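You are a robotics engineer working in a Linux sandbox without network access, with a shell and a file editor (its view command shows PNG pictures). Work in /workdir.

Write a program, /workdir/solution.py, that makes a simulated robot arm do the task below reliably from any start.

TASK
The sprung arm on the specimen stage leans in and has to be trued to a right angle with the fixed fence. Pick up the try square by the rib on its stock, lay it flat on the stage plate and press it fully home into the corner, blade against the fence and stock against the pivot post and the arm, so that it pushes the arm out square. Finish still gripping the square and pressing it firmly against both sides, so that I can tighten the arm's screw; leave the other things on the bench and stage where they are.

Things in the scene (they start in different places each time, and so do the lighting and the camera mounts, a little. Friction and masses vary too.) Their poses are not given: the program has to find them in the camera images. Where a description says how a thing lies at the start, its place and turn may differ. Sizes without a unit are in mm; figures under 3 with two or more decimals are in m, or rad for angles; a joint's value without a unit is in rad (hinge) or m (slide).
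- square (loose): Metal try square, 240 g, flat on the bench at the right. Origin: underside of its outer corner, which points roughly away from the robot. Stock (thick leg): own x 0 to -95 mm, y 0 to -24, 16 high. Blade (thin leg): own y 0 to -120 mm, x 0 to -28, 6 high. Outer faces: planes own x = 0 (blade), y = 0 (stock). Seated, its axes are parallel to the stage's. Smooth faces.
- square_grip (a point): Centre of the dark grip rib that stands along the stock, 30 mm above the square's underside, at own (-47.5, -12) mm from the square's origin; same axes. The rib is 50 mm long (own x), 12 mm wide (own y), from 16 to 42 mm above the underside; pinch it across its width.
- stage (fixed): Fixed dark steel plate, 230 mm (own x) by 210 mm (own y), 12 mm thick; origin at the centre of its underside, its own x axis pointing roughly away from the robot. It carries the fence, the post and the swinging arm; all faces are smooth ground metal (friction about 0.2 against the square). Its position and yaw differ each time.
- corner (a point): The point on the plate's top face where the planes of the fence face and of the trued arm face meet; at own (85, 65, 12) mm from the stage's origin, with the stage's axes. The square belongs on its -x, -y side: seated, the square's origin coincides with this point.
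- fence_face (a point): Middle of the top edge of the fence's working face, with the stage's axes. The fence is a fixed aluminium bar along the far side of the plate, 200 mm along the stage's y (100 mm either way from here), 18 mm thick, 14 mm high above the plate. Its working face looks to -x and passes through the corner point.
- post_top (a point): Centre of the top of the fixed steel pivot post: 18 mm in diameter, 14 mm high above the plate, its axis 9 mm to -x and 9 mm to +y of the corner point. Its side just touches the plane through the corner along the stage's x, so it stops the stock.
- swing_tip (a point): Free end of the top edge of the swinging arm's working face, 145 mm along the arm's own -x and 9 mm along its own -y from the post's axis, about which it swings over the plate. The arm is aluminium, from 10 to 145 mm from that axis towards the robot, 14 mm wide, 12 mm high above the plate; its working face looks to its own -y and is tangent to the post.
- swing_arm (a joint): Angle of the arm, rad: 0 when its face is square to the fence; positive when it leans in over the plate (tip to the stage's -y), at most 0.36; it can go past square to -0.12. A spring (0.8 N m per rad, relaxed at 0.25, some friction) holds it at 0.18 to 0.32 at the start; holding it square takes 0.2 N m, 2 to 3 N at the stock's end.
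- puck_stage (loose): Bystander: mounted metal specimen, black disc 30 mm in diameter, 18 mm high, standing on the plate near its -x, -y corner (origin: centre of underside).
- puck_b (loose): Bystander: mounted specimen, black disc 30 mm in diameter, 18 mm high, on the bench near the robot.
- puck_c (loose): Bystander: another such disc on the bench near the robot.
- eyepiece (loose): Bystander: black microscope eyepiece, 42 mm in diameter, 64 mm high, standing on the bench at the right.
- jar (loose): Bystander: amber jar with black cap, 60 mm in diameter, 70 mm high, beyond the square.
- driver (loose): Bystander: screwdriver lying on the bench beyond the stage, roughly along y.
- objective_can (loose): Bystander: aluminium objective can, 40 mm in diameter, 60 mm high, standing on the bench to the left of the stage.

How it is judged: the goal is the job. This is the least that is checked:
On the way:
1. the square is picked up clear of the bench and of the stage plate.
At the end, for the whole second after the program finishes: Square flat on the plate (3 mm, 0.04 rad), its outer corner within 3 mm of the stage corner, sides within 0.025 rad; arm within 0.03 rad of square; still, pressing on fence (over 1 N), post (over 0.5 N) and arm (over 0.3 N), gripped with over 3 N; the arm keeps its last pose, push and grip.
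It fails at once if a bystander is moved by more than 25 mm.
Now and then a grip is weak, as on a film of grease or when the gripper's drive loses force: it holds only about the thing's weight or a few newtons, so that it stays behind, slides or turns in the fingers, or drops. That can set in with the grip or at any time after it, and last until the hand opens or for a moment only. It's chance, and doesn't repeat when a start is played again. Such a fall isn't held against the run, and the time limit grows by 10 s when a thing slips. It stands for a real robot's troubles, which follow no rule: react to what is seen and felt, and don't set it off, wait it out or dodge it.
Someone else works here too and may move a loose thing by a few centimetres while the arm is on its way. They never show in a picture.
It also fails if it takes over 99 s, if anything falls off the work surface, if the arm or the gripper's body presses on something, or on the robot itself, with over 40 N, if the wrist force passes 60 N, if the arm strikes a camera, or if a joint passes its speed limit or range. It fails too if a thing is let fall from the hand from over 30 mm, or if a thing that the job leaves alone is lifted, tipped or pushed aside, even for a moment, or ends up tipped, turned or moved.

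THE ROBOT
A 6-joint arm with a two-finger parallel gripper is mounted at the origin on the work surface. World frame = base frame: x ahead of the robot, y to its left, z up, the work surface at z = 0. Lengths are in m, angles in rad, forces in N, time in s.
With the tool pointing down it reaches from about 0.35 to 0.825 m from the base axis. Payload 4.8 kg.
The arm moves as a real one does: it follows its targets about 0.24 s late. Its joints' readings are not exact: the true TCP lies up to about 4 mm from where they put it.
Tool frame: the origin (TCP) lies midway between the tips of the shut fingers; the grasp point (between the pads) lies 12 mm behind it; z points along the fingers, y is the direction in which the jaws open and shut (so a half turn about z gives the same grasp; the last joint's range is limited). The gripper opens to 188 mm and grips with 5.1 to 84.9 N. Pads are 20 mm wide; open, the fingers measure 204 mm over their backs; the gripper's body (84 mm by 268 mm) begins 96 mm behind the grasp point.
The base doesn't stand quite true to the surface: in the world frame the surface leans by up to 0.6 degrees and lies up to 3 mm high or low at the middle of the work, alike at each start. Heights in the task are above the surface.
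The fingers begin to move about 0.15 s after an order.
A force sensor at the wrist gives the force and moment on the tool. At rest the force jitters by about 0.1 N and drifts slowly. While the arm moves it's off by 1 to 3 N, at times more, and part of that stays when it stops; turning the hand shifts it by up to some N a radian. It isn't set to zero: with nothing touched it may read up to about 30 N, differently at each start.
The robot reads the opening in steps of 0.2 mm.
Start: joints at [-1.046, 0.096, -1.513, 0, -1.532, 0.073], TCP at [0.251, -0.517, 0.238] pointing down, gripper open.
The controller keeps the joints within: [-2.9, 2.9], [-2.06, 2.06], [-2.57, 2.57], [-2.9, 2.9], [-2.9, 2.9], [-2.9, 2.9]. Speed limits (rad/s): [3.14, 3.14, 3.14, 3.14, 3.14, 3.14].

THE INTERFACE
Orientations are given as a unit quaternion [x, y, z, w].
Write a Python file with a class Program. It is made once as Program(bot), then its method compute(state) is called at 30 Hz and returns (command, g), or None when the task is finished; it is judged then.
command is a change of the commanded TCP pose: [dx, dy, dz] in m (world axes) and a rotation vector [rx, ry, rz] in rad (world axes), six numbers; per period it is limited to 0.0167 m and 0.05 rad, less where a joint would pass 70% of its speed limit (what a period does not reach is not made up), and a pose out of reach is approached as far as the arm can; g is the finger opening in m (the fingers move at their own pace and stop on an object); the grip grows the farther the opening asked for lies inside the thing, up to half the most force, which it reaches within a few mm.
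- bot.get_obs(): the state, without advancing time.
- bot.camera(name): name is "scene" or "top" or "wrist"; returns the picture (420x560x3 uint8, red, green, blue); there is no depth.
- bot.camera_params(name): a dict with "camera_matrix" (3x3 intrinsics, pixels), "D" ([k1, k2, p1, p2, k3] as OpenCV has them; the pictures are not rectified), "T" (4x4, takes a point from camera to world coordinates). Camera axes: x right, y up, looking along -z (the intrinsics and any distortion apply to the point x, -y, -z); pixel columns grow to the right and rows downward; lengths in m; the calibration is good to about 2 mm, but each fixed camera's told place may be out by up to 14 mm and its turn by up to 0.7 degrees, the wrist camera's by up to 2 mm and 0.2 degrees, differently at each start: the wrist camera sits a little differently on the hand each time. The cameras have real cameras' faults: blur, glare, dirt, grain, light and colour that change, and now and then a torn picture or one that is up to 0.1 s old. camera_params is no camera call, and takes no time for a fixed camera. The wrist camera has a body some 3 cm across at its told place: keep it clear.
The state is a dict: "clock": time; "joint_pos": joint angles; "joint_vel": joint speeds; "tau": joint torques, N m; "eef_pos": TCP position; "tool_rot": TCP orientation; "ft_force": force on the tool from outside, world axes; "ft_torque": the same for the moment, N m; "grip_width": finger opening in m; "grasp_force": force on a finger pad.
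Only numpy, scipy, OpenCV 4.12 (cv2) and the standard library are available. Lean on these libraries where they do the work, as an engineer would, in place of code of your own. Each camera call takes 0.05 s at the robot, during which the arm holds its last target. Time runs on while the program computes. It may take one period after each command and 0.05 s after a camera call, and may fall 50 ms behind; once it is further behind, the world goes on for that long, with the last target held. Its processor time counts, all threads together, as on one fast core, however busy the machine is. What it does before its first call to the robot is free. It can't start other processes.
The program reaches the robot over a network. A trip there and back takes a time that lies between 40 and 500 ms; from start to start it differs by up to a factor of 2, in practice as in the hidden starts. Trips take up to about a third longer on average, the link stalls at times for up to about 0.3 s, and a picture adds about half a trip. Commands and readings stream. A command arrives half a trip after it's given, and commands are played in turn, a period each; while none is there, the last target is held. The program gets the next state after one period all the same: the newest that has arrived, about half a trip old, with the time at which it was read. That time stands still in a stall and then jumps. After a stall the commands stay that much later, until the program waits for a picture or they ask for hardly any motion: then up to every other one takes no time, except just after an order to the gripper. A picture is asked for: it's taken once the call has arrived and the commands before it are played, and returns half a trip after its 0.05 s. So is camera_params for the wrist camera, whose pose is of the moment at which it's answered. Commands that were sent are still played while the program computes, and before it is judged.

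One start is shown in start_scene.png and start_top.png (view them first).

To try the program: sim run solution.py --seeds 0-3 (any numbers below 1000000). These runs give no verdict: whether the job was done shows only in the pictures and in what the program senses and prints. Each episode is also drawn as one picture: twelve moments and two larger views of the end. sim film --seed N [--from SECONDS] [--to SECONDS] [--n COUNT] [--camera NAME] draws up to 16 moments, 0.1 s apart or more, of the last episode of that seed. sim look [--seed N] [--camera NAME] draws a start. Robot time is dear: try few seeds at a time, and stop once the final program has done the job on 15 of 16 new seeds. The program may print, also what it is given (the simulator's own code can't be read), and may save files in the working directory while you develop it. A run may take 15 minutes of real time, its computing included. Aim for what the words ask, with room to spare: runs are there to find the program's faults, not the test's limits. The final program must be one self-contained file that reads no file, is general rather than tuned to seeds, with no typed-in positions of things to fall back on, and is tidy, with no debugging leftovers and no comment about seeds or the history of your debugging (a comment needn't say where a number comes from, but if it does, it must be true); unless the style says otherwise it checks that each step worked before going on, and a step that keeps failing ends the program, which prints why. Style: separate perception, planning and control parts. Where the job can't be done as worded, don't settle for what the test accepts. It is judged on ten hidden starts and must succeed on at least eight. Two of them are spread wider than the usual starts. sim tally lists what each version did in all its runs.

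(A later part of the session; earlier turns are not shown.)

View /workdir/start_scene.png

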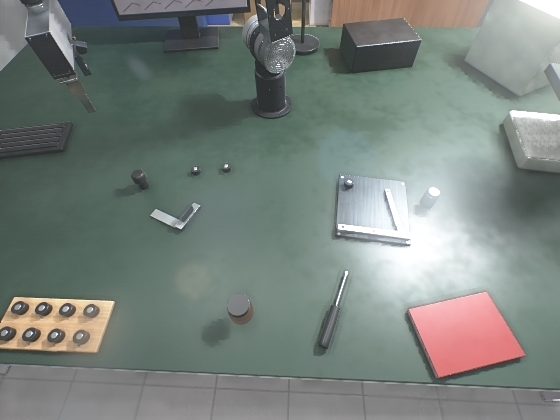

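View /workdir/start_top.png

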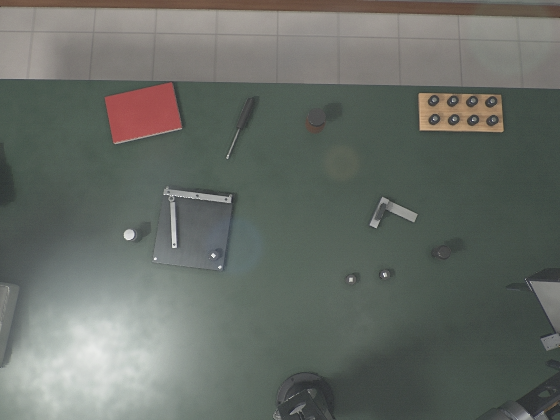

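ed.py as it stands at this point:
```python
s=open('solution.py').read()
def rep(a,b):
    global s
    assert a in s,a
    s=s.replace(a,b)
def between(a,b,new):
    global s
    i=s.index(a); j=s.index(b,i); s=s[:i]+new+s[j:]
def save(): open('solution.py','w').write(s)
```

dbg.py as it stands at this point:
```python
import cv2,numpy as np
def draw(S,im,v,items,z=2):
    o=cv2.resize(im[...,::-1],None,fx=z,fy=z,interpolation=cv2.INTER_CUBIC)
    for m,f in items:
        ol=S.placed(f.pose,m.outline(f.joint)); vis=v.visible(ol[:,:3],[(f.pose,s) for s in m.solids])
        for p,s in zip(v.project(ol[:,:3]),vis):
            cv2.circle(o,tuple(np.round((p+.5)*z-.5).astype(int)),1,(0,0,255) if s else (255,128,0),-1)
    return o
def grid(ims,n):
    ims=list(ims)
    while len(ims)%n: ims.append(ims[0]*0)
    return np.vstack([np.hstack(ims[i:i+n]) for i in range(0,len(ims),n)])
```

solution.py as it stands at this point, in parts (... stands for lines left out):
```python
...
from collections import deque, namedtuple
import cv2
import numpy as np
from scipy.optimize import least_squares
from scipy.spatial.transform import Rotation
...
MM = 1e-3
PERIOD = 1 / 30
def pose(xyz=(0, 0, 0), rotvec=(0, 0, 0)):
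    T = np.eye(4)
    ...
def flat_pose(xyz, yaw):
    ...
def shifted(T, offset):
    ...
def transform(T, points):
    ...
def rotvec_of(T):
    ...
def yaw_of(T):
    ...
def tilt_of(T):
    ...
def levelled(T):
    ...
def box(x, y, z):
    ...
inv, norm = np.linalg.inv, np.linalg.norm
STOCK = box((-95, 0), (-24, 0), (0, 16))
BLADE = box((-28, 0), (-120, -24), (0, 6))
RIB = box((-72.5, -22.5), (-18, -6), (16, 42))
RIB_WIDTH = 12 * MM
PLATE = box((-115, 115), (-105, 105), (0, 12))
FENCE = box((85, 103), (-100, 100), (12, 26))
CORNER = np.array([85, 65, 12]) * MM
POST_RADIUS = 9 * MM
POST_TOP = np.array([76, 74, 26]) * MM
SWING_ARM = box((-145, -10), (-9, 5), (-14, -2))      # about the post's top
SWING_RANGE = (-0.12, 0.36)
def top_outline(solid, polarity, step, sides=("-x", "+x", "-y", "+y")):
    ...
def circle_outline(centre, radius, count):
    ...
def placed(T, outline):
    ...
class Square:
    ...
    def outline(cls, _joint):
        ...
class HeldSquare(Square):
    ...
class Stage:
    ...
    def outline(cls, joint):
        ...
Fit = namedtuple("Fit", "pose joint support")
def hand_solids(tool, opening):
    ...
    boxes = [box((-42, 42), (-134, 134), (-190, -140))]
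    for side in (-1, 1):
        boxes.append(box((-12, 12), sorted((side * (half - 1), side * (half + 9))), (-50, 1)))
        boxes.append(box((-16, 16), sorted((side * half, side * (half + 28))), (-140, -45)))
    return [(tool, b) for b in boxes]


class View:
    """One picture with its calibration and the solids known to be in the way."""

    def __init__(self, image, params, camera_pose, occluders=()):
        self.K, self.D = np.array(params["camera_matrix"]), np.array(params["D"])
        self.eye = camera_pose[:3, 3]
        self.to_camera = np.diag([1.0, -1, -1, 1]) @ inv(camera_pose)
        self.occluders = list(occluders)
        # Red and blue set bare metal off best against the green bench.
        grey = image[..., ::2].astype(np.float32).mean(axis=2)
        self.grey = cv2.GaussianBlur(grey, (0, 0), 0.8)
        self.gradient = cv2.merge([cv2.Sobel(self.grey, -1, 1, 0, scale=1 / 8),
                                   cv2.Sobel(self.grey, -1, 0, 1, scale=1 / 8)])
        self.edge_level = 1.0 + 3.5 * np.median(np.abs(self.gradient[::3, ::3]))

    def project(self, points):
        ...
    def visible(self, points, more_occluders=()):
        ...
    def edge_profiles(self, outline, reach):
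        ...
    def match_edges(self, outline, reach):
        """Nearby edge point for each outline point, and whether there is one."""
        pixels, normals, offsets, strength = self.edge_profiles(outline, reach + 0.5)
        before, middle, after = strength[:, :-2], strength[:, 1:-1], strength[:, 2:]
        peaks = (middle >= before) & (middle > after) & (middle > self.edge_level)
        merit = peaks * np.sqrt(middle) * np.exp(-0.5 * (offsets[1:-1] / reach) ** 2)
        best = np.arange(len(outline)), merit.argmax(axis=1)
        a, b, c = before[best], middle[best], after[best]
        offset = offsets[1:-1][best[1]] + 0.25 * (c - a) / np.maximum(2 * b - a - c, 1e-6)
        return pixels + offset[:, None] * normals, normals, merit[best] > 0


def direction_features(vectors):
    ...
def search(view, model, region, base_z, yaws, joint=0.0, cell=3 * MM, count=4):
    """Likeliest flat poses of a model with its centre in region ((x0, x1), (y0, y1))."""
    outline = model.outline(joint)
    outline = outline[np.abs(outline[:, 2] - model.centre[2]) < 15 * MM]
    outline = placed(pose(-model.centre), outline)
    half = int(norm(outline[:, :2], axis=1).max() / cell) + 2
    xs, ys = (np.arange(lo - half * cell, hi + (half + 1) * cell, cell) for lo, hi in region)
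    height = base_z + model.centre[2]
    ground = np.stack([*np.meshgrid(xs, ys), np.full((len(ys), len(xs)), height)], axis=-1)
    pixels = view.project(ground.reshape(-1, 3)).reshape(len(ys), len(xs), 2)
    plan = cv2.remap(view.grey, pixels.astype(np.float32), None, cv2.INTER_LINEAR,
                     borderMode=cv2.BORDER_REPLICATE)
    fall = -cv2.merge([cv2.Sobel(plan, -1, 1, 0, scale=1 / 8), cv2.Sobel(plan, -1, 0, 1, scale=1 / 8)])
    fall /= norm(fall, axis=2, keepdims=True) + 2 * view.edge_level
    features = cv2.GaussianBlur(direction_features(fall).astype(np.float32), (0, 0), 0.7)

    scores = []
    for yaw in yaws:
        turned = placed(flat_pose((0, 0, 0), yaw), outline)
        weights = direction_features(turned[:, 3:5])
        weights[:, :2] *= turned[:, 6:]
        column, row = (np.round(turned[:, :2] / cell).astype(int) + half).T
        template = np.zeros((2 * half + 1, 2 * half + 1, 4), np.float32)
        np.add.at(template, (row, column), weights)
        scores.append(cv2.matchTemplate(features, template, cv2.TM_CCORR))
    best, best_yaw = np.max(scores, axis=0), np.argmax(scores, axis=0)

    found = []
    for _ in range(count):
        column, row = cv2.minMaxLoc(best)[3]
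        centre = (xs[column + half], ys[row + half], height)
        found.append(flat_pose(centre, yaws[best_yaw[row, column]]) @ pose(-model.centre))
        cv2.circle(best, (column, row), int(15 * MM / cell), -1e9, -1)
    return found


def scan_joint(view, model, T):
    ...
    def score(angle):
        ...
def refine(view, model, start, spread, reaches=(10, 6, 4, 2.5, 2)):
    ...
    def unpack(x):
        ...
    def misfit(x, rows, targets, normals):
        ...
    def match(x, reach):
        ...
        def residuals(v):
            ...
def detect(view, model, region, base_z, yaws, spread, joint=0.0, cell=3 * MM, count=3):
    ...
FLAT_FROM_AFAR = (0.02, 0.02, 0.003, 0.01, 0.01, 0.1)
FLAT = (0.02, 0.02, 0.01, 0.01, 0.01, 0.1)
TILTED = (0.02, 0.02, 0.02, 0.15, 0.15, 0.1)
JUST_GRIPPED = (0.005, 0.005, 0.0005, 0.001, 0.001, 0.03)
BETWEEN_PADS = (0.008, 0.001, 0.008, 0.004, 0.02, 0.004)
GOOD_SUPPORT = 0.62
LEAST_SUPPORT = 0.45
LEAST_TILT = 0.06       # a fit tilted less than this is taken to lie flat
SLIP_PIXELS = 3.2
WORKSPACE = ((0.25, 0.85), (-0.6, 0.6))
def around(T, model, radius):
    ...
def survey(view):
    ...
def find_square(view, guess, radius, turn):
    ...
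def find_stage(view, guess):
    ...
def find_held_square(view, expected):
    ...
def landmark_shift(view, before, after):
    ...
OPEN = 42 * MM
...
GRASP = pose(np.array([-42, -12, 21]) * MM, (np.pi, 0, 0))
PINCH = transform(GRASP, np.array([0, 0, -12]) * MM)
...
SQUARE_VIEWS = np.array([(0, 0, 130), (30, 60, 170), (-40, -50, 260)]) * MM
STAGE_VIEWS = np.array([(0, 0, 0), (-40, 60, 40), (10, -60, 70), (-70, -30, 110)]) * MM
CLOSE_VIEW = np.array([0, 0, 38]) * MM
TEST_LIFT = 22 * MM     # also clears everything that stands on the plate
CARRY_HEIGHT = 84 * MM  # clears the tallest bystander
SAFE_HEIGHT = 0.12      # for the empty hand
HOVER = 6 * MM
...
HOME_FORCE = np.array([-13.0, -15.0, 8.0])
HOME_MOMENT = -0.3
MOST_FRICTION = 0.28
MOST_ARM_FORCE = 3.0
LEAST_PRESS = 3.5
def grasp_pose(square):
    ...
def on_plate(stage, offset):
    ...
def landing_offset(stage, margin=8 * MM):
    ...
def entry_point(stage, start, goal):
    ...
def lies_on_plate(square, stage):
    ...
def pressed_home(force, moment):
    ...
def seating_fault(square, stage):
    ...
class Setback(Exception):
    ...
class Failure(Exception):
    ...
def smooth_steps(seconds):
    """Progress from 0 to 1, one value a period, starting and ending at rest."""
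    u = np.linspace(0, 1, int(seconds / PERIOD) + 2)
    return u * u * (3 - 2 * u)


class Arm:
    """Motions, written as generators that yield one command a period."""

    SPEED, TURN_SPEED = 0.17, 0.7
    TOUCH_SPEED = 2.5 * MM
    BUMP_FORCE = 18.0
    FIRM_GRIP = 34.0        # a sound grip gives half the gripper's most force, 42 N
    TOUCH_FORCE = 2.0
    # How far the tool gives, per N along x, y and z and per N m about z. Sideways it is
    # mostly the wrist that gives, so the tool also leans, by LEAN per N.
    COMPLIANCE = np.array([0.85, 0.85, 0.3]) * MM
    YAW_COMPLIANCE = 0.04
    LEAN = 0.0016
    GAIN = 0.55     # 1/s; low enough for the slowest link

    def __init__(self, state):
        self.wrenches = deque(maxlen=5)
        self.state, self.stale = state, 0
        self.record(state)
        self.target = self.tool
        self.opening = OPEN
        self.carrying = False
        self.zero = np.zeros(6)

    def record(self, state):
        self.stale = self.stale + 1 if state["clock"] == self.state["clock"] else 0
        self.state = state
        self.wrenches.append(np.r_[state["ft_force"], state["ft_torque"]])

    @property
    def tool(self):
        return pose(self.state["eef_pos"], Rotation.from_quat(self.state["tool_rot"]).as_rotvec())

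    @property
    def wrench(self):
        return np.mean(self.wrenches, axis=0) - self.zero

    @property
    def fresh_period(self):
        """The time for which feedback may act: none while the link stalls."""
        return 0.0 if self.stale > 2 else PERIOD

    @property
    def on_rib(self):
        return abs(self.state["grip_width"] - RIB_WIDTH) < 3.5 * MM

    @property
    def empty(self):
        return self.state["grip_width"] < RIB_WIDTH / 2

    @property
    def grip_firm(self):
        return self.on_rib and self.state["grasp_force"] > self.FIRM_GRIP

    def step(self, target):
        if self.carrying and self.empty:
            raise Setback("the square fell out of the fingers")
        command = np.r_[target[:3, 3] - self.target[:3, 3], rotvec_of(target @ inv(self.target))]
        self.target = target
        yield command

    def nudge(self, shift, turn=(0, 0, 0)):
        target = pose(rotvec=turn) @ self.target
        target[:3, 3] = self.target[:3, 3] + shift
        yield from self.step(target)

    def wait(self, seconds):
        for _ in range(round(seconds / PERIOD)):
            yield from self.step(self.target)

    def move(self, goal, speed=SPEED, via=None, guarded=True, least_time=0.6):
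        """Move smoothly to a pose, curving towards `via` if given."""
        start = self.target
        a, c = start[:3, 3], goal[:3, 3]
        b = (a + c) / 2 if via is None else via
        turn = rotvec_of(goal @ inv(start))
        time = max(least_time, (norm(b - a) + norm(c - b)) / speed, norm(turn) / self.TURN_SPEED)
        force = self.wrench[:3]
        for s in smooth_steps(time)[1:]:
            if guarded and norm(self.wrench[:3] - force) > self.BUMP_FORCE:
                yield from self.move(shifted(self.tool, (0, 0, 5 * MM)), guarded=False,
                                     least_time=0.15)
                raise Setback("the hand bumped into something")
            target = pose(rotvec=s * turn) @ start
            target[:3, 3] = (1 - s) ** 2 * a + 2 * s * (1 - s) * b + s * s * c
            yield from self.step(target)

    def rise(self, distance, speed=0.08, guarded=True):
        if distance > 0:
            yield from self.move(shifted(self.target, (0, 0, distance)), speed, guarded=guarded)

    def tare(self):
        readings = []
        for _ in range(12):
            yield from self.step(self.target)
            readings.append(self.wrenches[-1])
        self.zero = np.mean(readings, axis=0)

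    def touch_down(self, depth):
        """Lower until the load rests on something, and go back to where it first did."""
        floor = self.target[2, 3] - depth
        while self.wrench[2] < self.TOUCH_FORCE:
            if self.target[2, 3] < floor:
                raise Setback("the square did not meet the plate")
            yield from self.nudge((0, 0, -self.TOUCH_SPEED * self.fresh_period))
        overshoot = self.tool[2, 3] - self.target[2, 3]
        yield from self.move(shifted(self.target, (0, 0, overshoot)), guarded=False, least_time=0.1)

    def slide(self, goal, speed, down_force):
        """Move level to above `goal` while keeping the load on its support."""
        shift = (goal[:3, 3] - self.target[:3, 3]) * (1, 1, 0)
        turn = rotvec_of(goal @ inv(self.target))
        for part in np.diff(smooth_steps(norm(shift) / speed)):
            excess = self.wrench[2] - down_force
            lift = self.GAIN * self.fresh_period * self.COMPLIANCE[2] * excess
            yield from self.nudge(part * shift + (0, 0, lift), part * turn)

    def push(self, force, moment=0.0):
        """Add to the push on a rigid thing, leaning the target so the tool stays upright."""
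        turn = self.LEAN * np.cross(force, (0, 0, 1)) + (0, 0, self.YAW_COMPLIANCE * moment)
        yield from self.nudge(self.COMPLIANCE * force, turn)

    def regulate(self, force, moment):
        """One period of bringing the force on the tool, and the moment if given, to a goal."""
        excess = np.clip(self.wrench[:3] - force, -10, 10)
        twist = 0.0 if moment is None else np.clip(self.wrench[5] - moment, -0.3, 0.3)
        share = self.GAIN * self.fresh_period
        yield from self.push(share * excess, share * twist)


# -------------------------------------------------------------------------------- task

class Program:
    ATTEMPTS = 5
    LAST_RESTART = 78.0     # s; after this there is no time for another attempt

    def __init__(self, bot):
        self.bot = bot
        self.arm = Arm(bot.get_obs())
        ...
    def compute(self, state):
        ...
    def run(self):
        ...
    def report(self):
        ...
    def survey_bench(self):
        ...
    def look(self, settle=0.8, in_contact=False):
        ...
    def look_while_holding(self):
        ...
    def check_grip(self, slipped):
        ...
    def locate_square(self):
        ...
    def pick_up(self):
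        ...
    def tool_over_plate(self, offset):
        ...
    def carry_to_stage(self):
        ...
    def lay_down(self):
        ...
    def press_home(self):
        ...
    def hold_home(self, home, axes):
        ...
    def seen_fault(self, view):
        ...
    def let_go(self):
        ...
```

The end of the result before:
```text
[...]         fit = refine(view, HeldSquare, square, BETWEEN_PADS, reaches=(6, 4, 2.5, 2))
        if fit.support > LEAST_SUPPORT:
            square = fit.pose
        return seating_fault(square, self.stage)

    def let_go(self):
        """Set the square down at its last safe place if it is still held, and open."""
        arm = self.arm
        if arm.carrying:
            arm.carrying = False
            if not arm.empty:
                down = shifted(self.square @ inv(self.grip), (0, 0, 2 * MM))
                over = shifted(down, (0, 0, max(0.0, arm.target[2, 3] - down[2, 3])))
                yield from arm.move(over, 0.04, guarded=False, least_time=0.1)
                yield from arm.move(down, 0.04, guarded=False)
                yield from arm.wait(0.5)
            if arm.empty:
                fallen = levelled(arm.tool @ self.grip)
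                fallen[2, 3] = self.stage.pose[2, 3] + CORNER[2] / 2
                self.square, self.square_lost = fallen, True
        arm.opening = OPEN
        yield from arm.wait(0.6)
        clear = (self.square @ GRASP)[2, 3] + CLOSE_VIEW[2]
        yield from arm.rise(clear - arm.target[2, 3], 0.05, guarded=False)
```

```bash
cd /workdir; python3 - <<'E'
from ed import *
rep('''    fall = -cv2.merge([cv2.Sobel(plan, -1, 1, 0, scale=1 / 8), cv2.Sobel(plan, -1, 0, 1, scale=1 / 8)])
''','''    fall = -gradient_of(plan)
''')
between("        self.gradient = cv2.merge","        self.edge_level","        self.gradient = gradient_of(self.grey)\n")
rep('''class View:
''','''def gradient_of(grey):
    return cv2.merge([cv2.Sobel(grey, -1, 1, 0), cv2.Sobel(grey, -1, 0, 1)]) / 8


class View:
''')
rep("ATTEMPTS = 5","ATTEMPTS = 6")
save()
E
sim run solution.py --seeds 100-107
```

```text
seed 100: ran (61.37 s, 2.36 s of it while the program computed)
  peaks (forces smoothed over 0.04 s; joint_speed as a share of its limit): {'wrist_N': 22.4, 'joint_speed': 0.4}
  printed:
    Attempt 1, at 30 s: the fingers slide on the rib.
    The square is home: pushed 13.5 N to the fence, 13.8 N to the post and arm and 11.8 N to the plate, gripped with 43 N. The arm's screw can be tightened.
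seed 101: ran (36.18 s, 1.86 s of it while the program computed)
  peaks (forces smoothed over 0.04 s; joint_speed as a share of its limit): {'wrist_N': 23.19, 'joint_speed': 0.18}
  printed:
    The square is home: pushed 11.1 N to the fence, 14.6 N to the post and arm and 10.6 N to the plate, gripped with 43 N. The arm's screw can be tightened.
seed 102: ran (35.68 s, 2.44 s of it while the program computed)
  peaks (forces smoothed over 0.04 s; joint_speed as a share of its limit): {'wrist_N': 23.36, 'joint_speed': 0.27}; upsets: ['square was moved 26 mm at 3.5 s']
  printed:
    The square is home: pushed 12.6 N to the fence, 14.7 N to the post and arm and 13.8 N to the plate, gripped with 42 N. The arm's screw can be tightened.
seed 103: ran (36.38 s, 1.84 s of it while the program computed)
  peaks (forces smoothed over 0.04 s; joint_speed as a share of its limit): {'wrist_N': 21.43, 'joint_speed': 0.22}; upsets: ['square was moved 18 mm at 2.9 s']
  printed:
    The square is home: pushed 11.7 N to the fence, 14.9 N to the post and arm and 10.1 N to the plate, gripped with 43 N. The arm's screw can be tightened.
seed 104: ran (37.63 s, 1.98 s of it while the program computed)
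  peaks (forces smoothed over 0.04 s; joint_speed as a share of its limit): {'wrist_N': 24.69, 'joint_speed': 0.2}
  printed:
    The square is home: pushed 11.5 N to the fence, 13.8 N to the post and arm and 10.1 N to the plate, gripped with 42 N. The arm's screw can be tightened.
seed 105: ran (36.23 s, 1.72 s of it while the program computed)
  peaks (forces smoothed over 0.04 s; joint_speed as a share of its limit): {'wrist_N': 21.84, 'joint_speed': 0.2}; upsets: ['square was moved 29 mm at 4.4 s']
  printed:
    The square is home: pushed 13.4 N to the fence, 15.2 N to the post and arm and 12.0 N to the plate, gripped with 43 N. The arm's screw can be tightened.
seed 106: ran (34.62 s, 1.54 s of it while the program computed)
  peaks (forces smoothed over 0.04 s; joint_speed as a share of its limit): {'wrist_N': 21.8, 'joint_speed': 0.27}
  printed:
    The square is home: pushed 12.0 N to the fence, 14.9 N to the post and arm and 11.3 N to the plate, gripped with 43 N. The arm's screw can be tightened.
seed 107: ran (35.93 s, 2.12 s of it while the program computed)
  peaks (forces smoothed over 0.04 s; joint_speed as a share of its limit): {'wrist_N': 22.57, 'joint_speed': 0.17}
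  printed:
    The square is home: pushed 11.7 N to the fence, 14.4 N to the post and arm and 10.4 N to the plate, gripped with 42 N. The arm's screw can be tightened.
seed 100 drawn, picture: /workdir/pics/film_27_100.png
seed 101 drawn, picture: /workdir/pics/film_27_101.png
seed 102 drawn, picture: /workdir/pics/film_27_102.png
seed 103 drawn, picture: /workdir/pics/film_27_103.png
seed 104 drawn, picture: /workdir/pics/film_27_104.png
seed 105 drawn, picture: /workdir/pics/film_27_105.png
seed 106 drawn, picture: /workdir/pics/film_27_106.png
seed 107 drawn, picture: /workdir/pics/film_27_107.png
8 run
```

```bash
cd /workdir; sim run solution.py --seeds 108-115
```

View /workdir/pics/film_27_100.png

```text
seed 108: ran (37.83 s, 2.38 s of it while the program computed)
  peaks (forces smoothed over 0.04 s; joint_speed as a share of its limit): {'wrist_N': 23.58, 'joint_speed': 0.16}; upsets: ['square was moved 27 mm at 3.8 s']
  printed:
    The square is home: pushed 11.3 N to the fence, 14.4 N to the post and arm and 10.2 N to the plate, gripped with 42 N. The arm's screw can be tightened.
seed 109: ran (39.96 s, 2.07 s of it while the program computed)
  peaks (forces smoothed over 0.04 s; joint_speed as a share of its limit): {'wrist_N': 23.98, 'joint_speed': 0.2}
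  printed:
    The square is home: pushed 11.3 N to the fence, 15.2 N to the post and arm and 8.9 N to the plate, gripped with 42 N. The arm's screw can be tightened.
seed 110: ran (36.43 s, 2.12 s of it while the program computed)
  peaks (forces smoothed over 0.04 s; joint_speed as a share of its limit): {'wrist_N': 22.42, 'joint_speed': 0.15}
  printed:
    The square is home: pushed 11.7 N to the fence, 14.8 N to the post and arm and 10.3 N to the plate, gripped with 43 N. The arm's screw can be tightened.
seed 111: ran (37.35 s, 2.23 s of it while the program computed)
  peaks (forces smoothed over 0.04 s; joint_speed as a share of its limit): {'wrist_N': 22.97, 'joint_speed': 0.14}
  printed:
    The square is home: pushed 11.4 N to the fence, 15.1 N to the post and arm and 10.1 N to the plate, gripped with 43 N. The arm's screw can be tightened.
seed 112: ran (50.63 s, 2.12 s of it while the program computed)
  peaks (forces smoothed over 0.04 s; joint_speed as a share of its limit): {'wrist_N': 25.64, 'joint_speed': 0.16}
  printed:
    Attempt 1, at 15 s: the square slipped in the fingers.
    The square is home: pushed 10.9 N to the fence, 15.3 N to the post and arm and 8.9 N to the plate, gripped with 42 N. The arm's screw can be tightened.
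seed 113: ran (40.58 s, 2.15 s of it while the program computed)
  peaks (forces smoothed over 0.04 s; joint_speed as a share of its limit): {'wrist_N': 22.27, 'joint_speed': 0.16}
  printed:
    Attempt 1, at 12 s: the grip has gone weak.
    The square is home: pushed 12.4 N to the fence, 15.0 N to the post and arm and 12.0 N to the plate, gripped with 43 N. The arm's screw can be tightened.
seed 114: ran (51.82 s, 3.28 s of it while the program computed)
  peaks (forces smoothed over 0.04 s; joint_speed as a share of its limit): {'wrist_N': 22.35, 'joint_speed': 0.18}
  printed:
    Attempt 1, at 17 s: the square fell out of the fingers.
    The square is home: pushed 12.8 N to the fence, 14.9 N to the post and arm and 12.0 N to the plate, gripped with 42 N. The arm's screw can be tightened.
seed 115: ran (35.55 s, 2.01 s of it while the program computed)
  peaks (forces smoothed over 0.04 s; joint_speed as a share of its limit): {'wrist_N': 22.61, 'joint_speed': 0.15}
  printed:
    The square is home: pushed 11.7 N to the fence, 14.7 N to the post and arm and 10.1 N to the plate, gripped with 43 N. The arm's screw can be tightened.
seed 108 drawn, picture: /workdir/pics/film_35_108.png
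seed 109 drawn, picture: /workdir/pics/film_35_109.png
seed 110 drawn, picture: /workdir/pics/film_35_110.png
seed 111 drawn, picture: /workdir/pics/film_35_111.png
seed 112 drawn, picture: /workdir/pics/film_35_112.png
seed 113 drawn, picture: /workdir/pics/film_35_113.png
seed 114 drawn, picture: /workdir/pics/film_35_114.png
seed 115 drawn, picture: /workdir/pics/film_35_115.png
8 run
```

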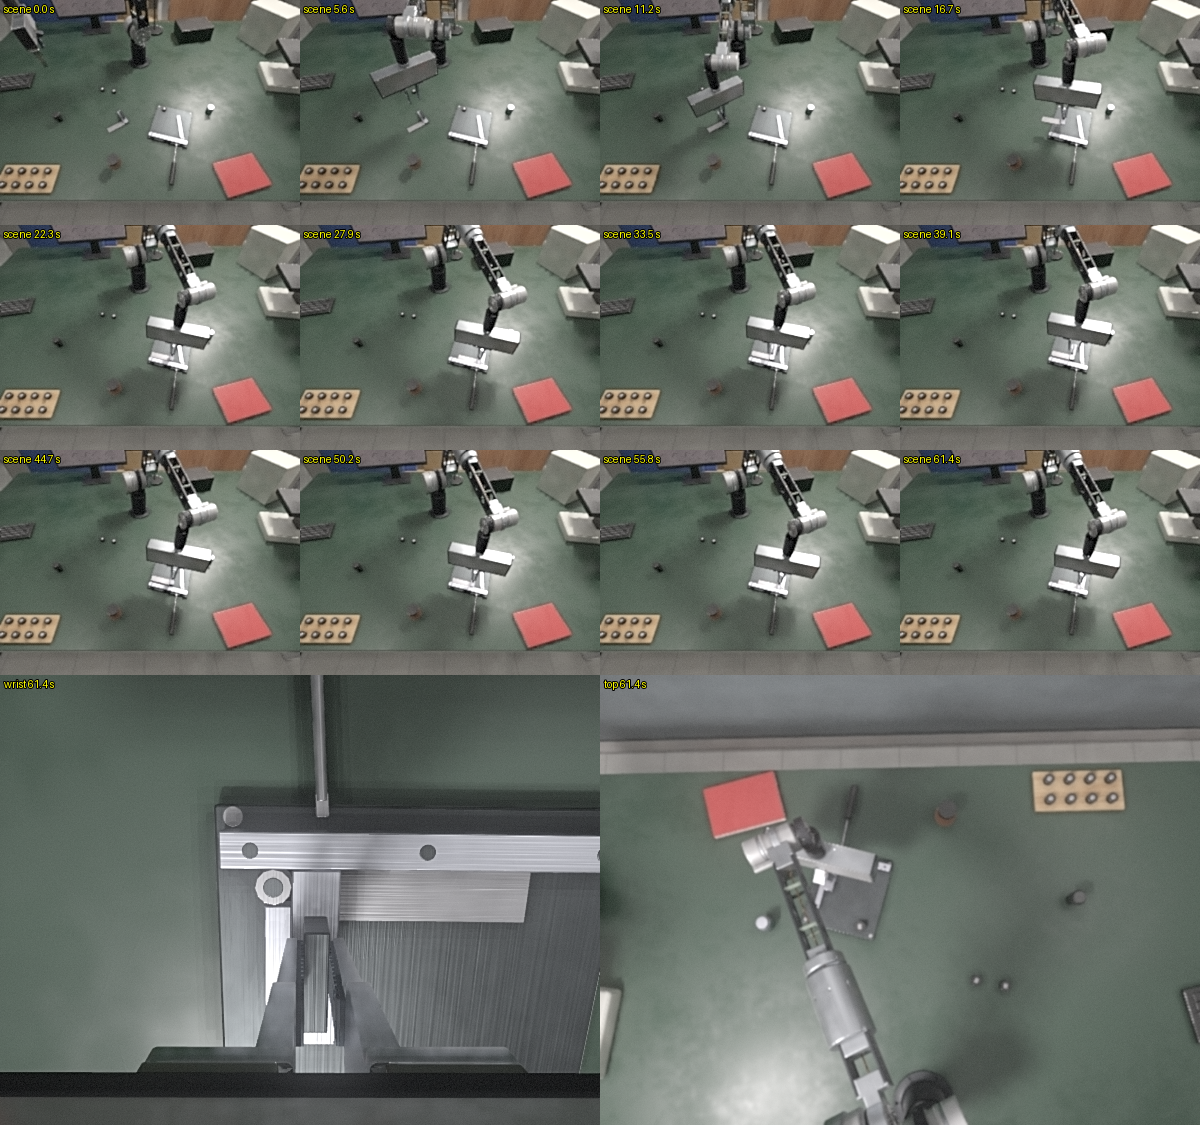

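```bash
cd /workdir; python3 - <<'E'
import cv2,glob
from dbg import grid
cv2.imwrite('m2.png',grid([cv2.imread(glob.glob(f'pics/film_*_{i}.png')[0])[780:1060,170:600] for i in range(100,116)],4))
E
sim film --seed 114 --from 14 --to 33 --n 12 --camera top; sim tally
```

View /workdir/m2.png

View /workdir/pics/film_35_114.png

```text
picture: /workdir/pics/part_0_114.png
version 1, probe.py: 1 runs, on seeds 0; peak wrist force 2 N, highest fall 0 mm, largest shift of a thing to be left alone 0 mm
version 2, probe.py: 1 runs, on seeds 0; peak wrist force 3 N, highest fall 0 mm, largest shift of a thing to be left alone 0 mm
version 3, e1.py: 1 runs, on seeds 1; peak wrist force 15 N, highest fall 0 mm, largest shift of a thing to be left alone 0 mm
version 4, dev.py: 3 runs, on seeds 2-4; peak wrist force 21 N, highest fall 0 mm, largest shift of a thing to be left alone 0 mm
version 5, dev.py: 1 runs, on seeds 2; peak wrist force 2 N, highest fall 0 mm, largest shift of a thing to be left alone 0 mm
version 6, dev.py: 1 runs, on seeds 2; peak wrist force 18 N, highest fall 0 mm, largest shift of a thing to be left alone 0 mm
version 7, dev.py: 2 runs, on seeds 2,4; peak wrist force 24 N, highest fall 0 mm, largest shift of a thing to be left alone 0 mm
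version 8, dev.py: 6 runs, on seeds 10-15; peak wrist force 25 N, highest fall 0 mm, largest shift of a thing to be left alone 0 mm
version 9, dev.py: 1 runs, on seeds 10; peak wrist force 22 N, highest fall 46 mm, largest shift of a thing to be left alone 0 mm
version 10, dev.py: 1 runs, on seeds 11; peak wrist force 24 N, highest fall 47 mm, largest shift of a thing to be left alone 0 mm
version 11, dev.py: 1 runs, on seeds 14; peak wrist force 21 N, highest fall 0 mm, largest shift of a thing to be left alone 0 mm
version 12, solution.py as it stands: 16 runs, on seeds 100-115; peak wrist force 26 N, highest fall 34 mm, largest shift of a thing to be left alone 0 mm
```

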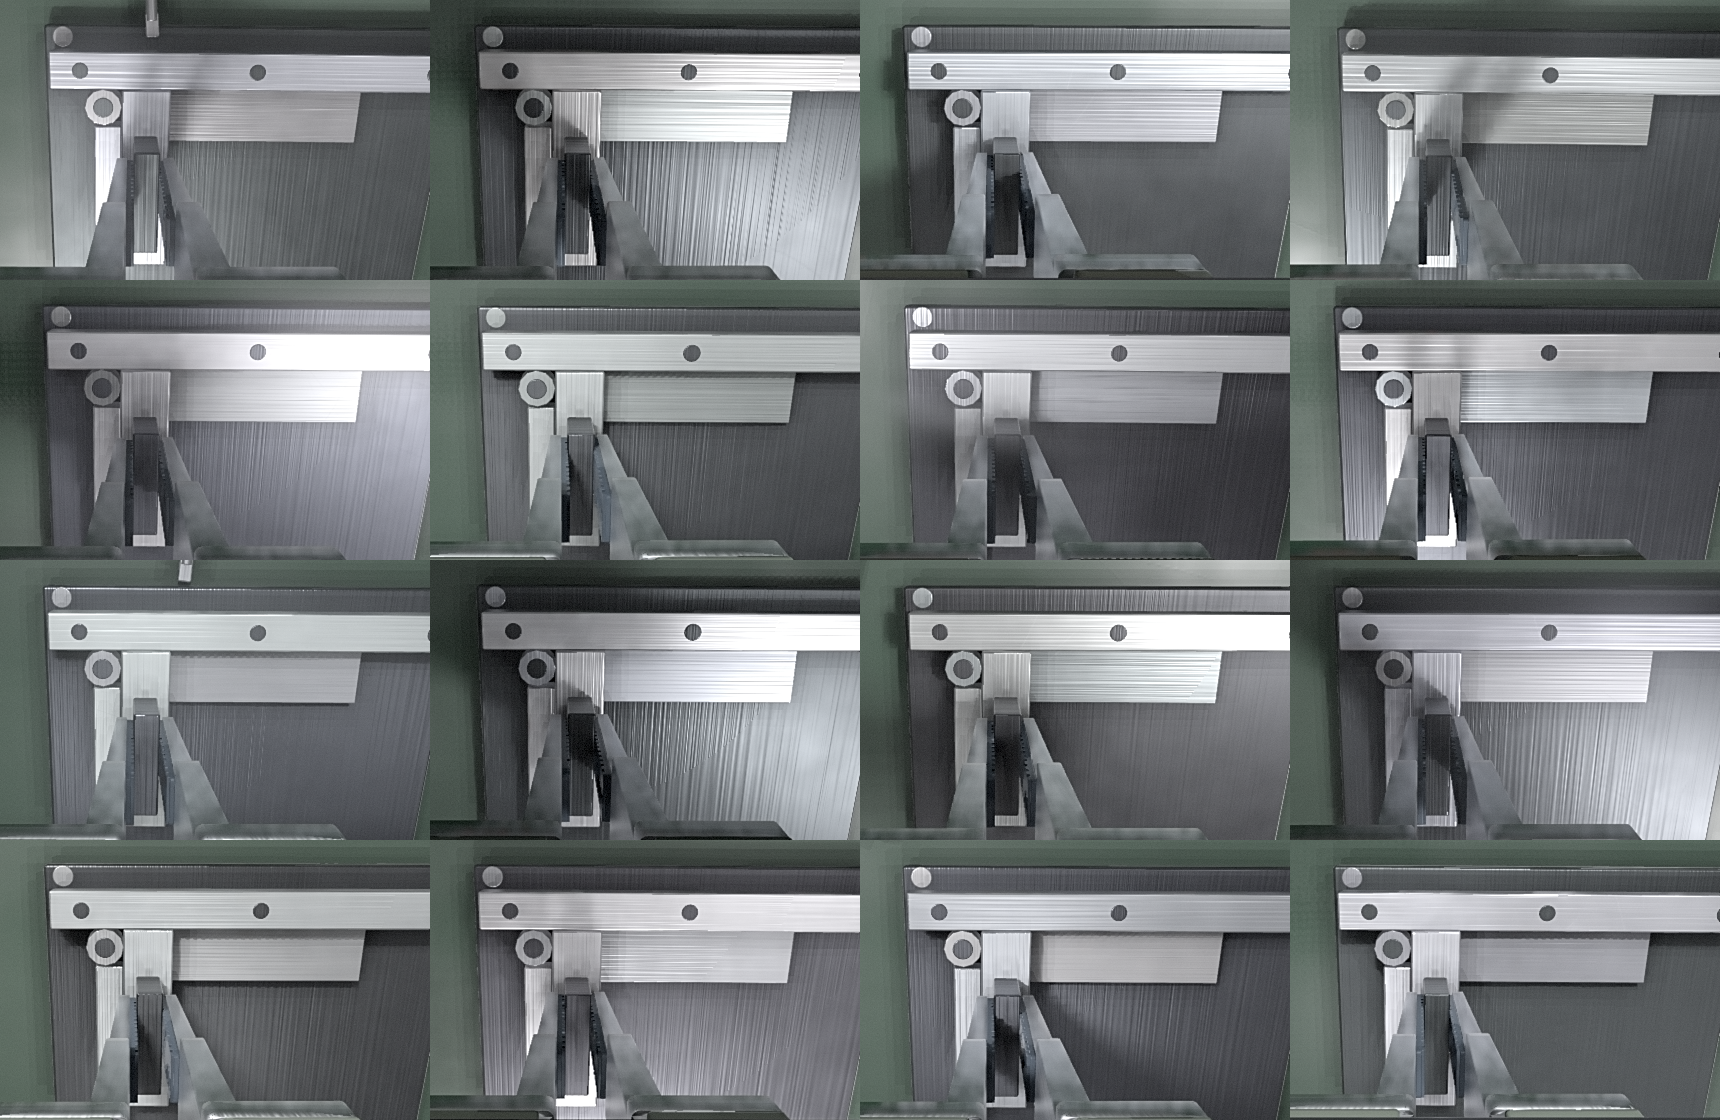

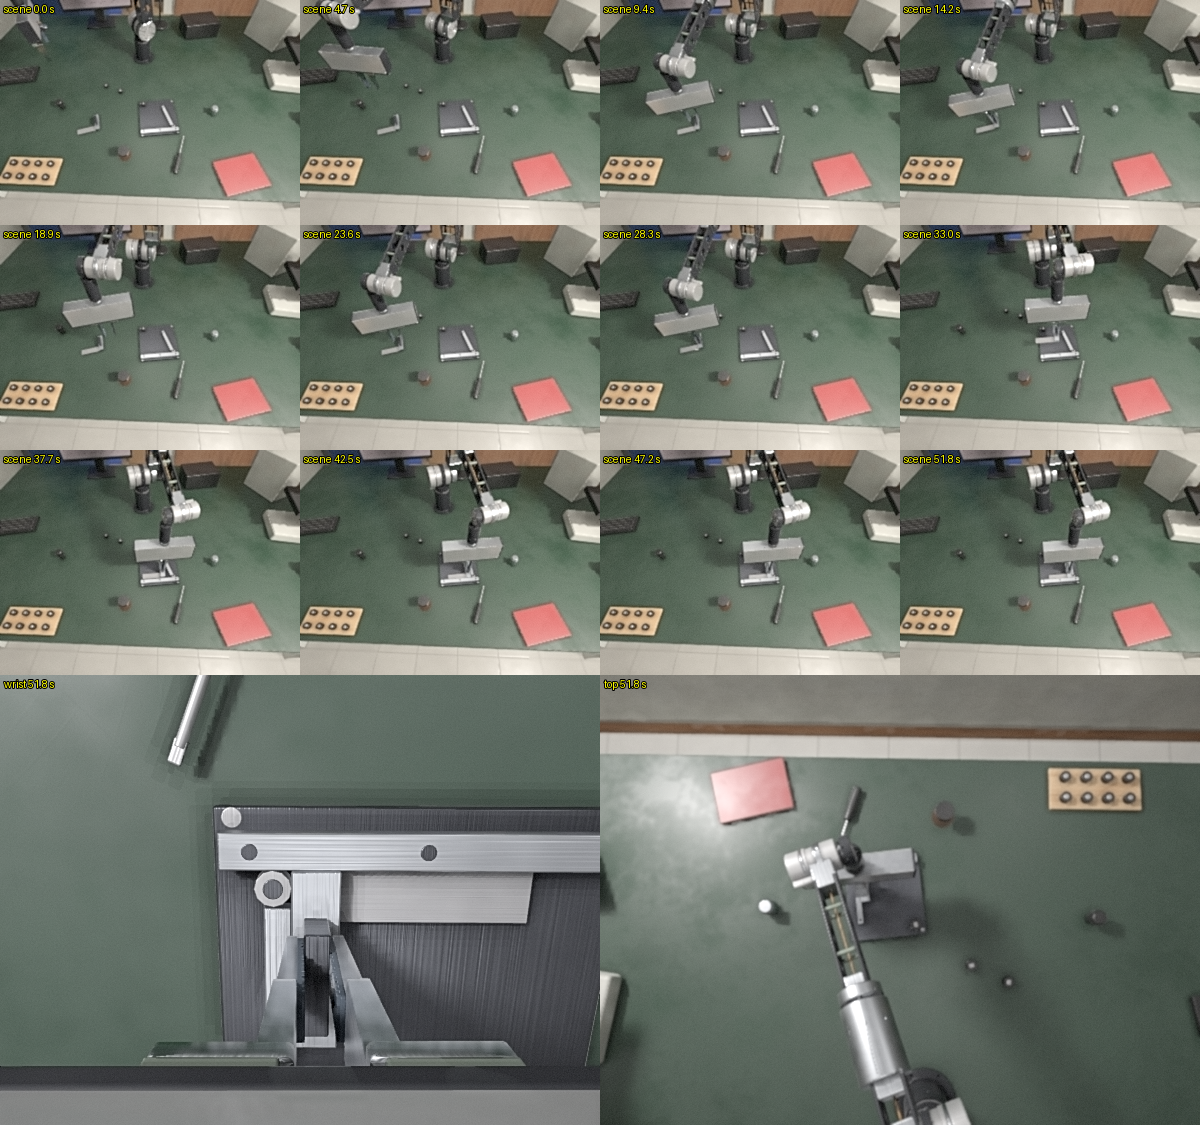

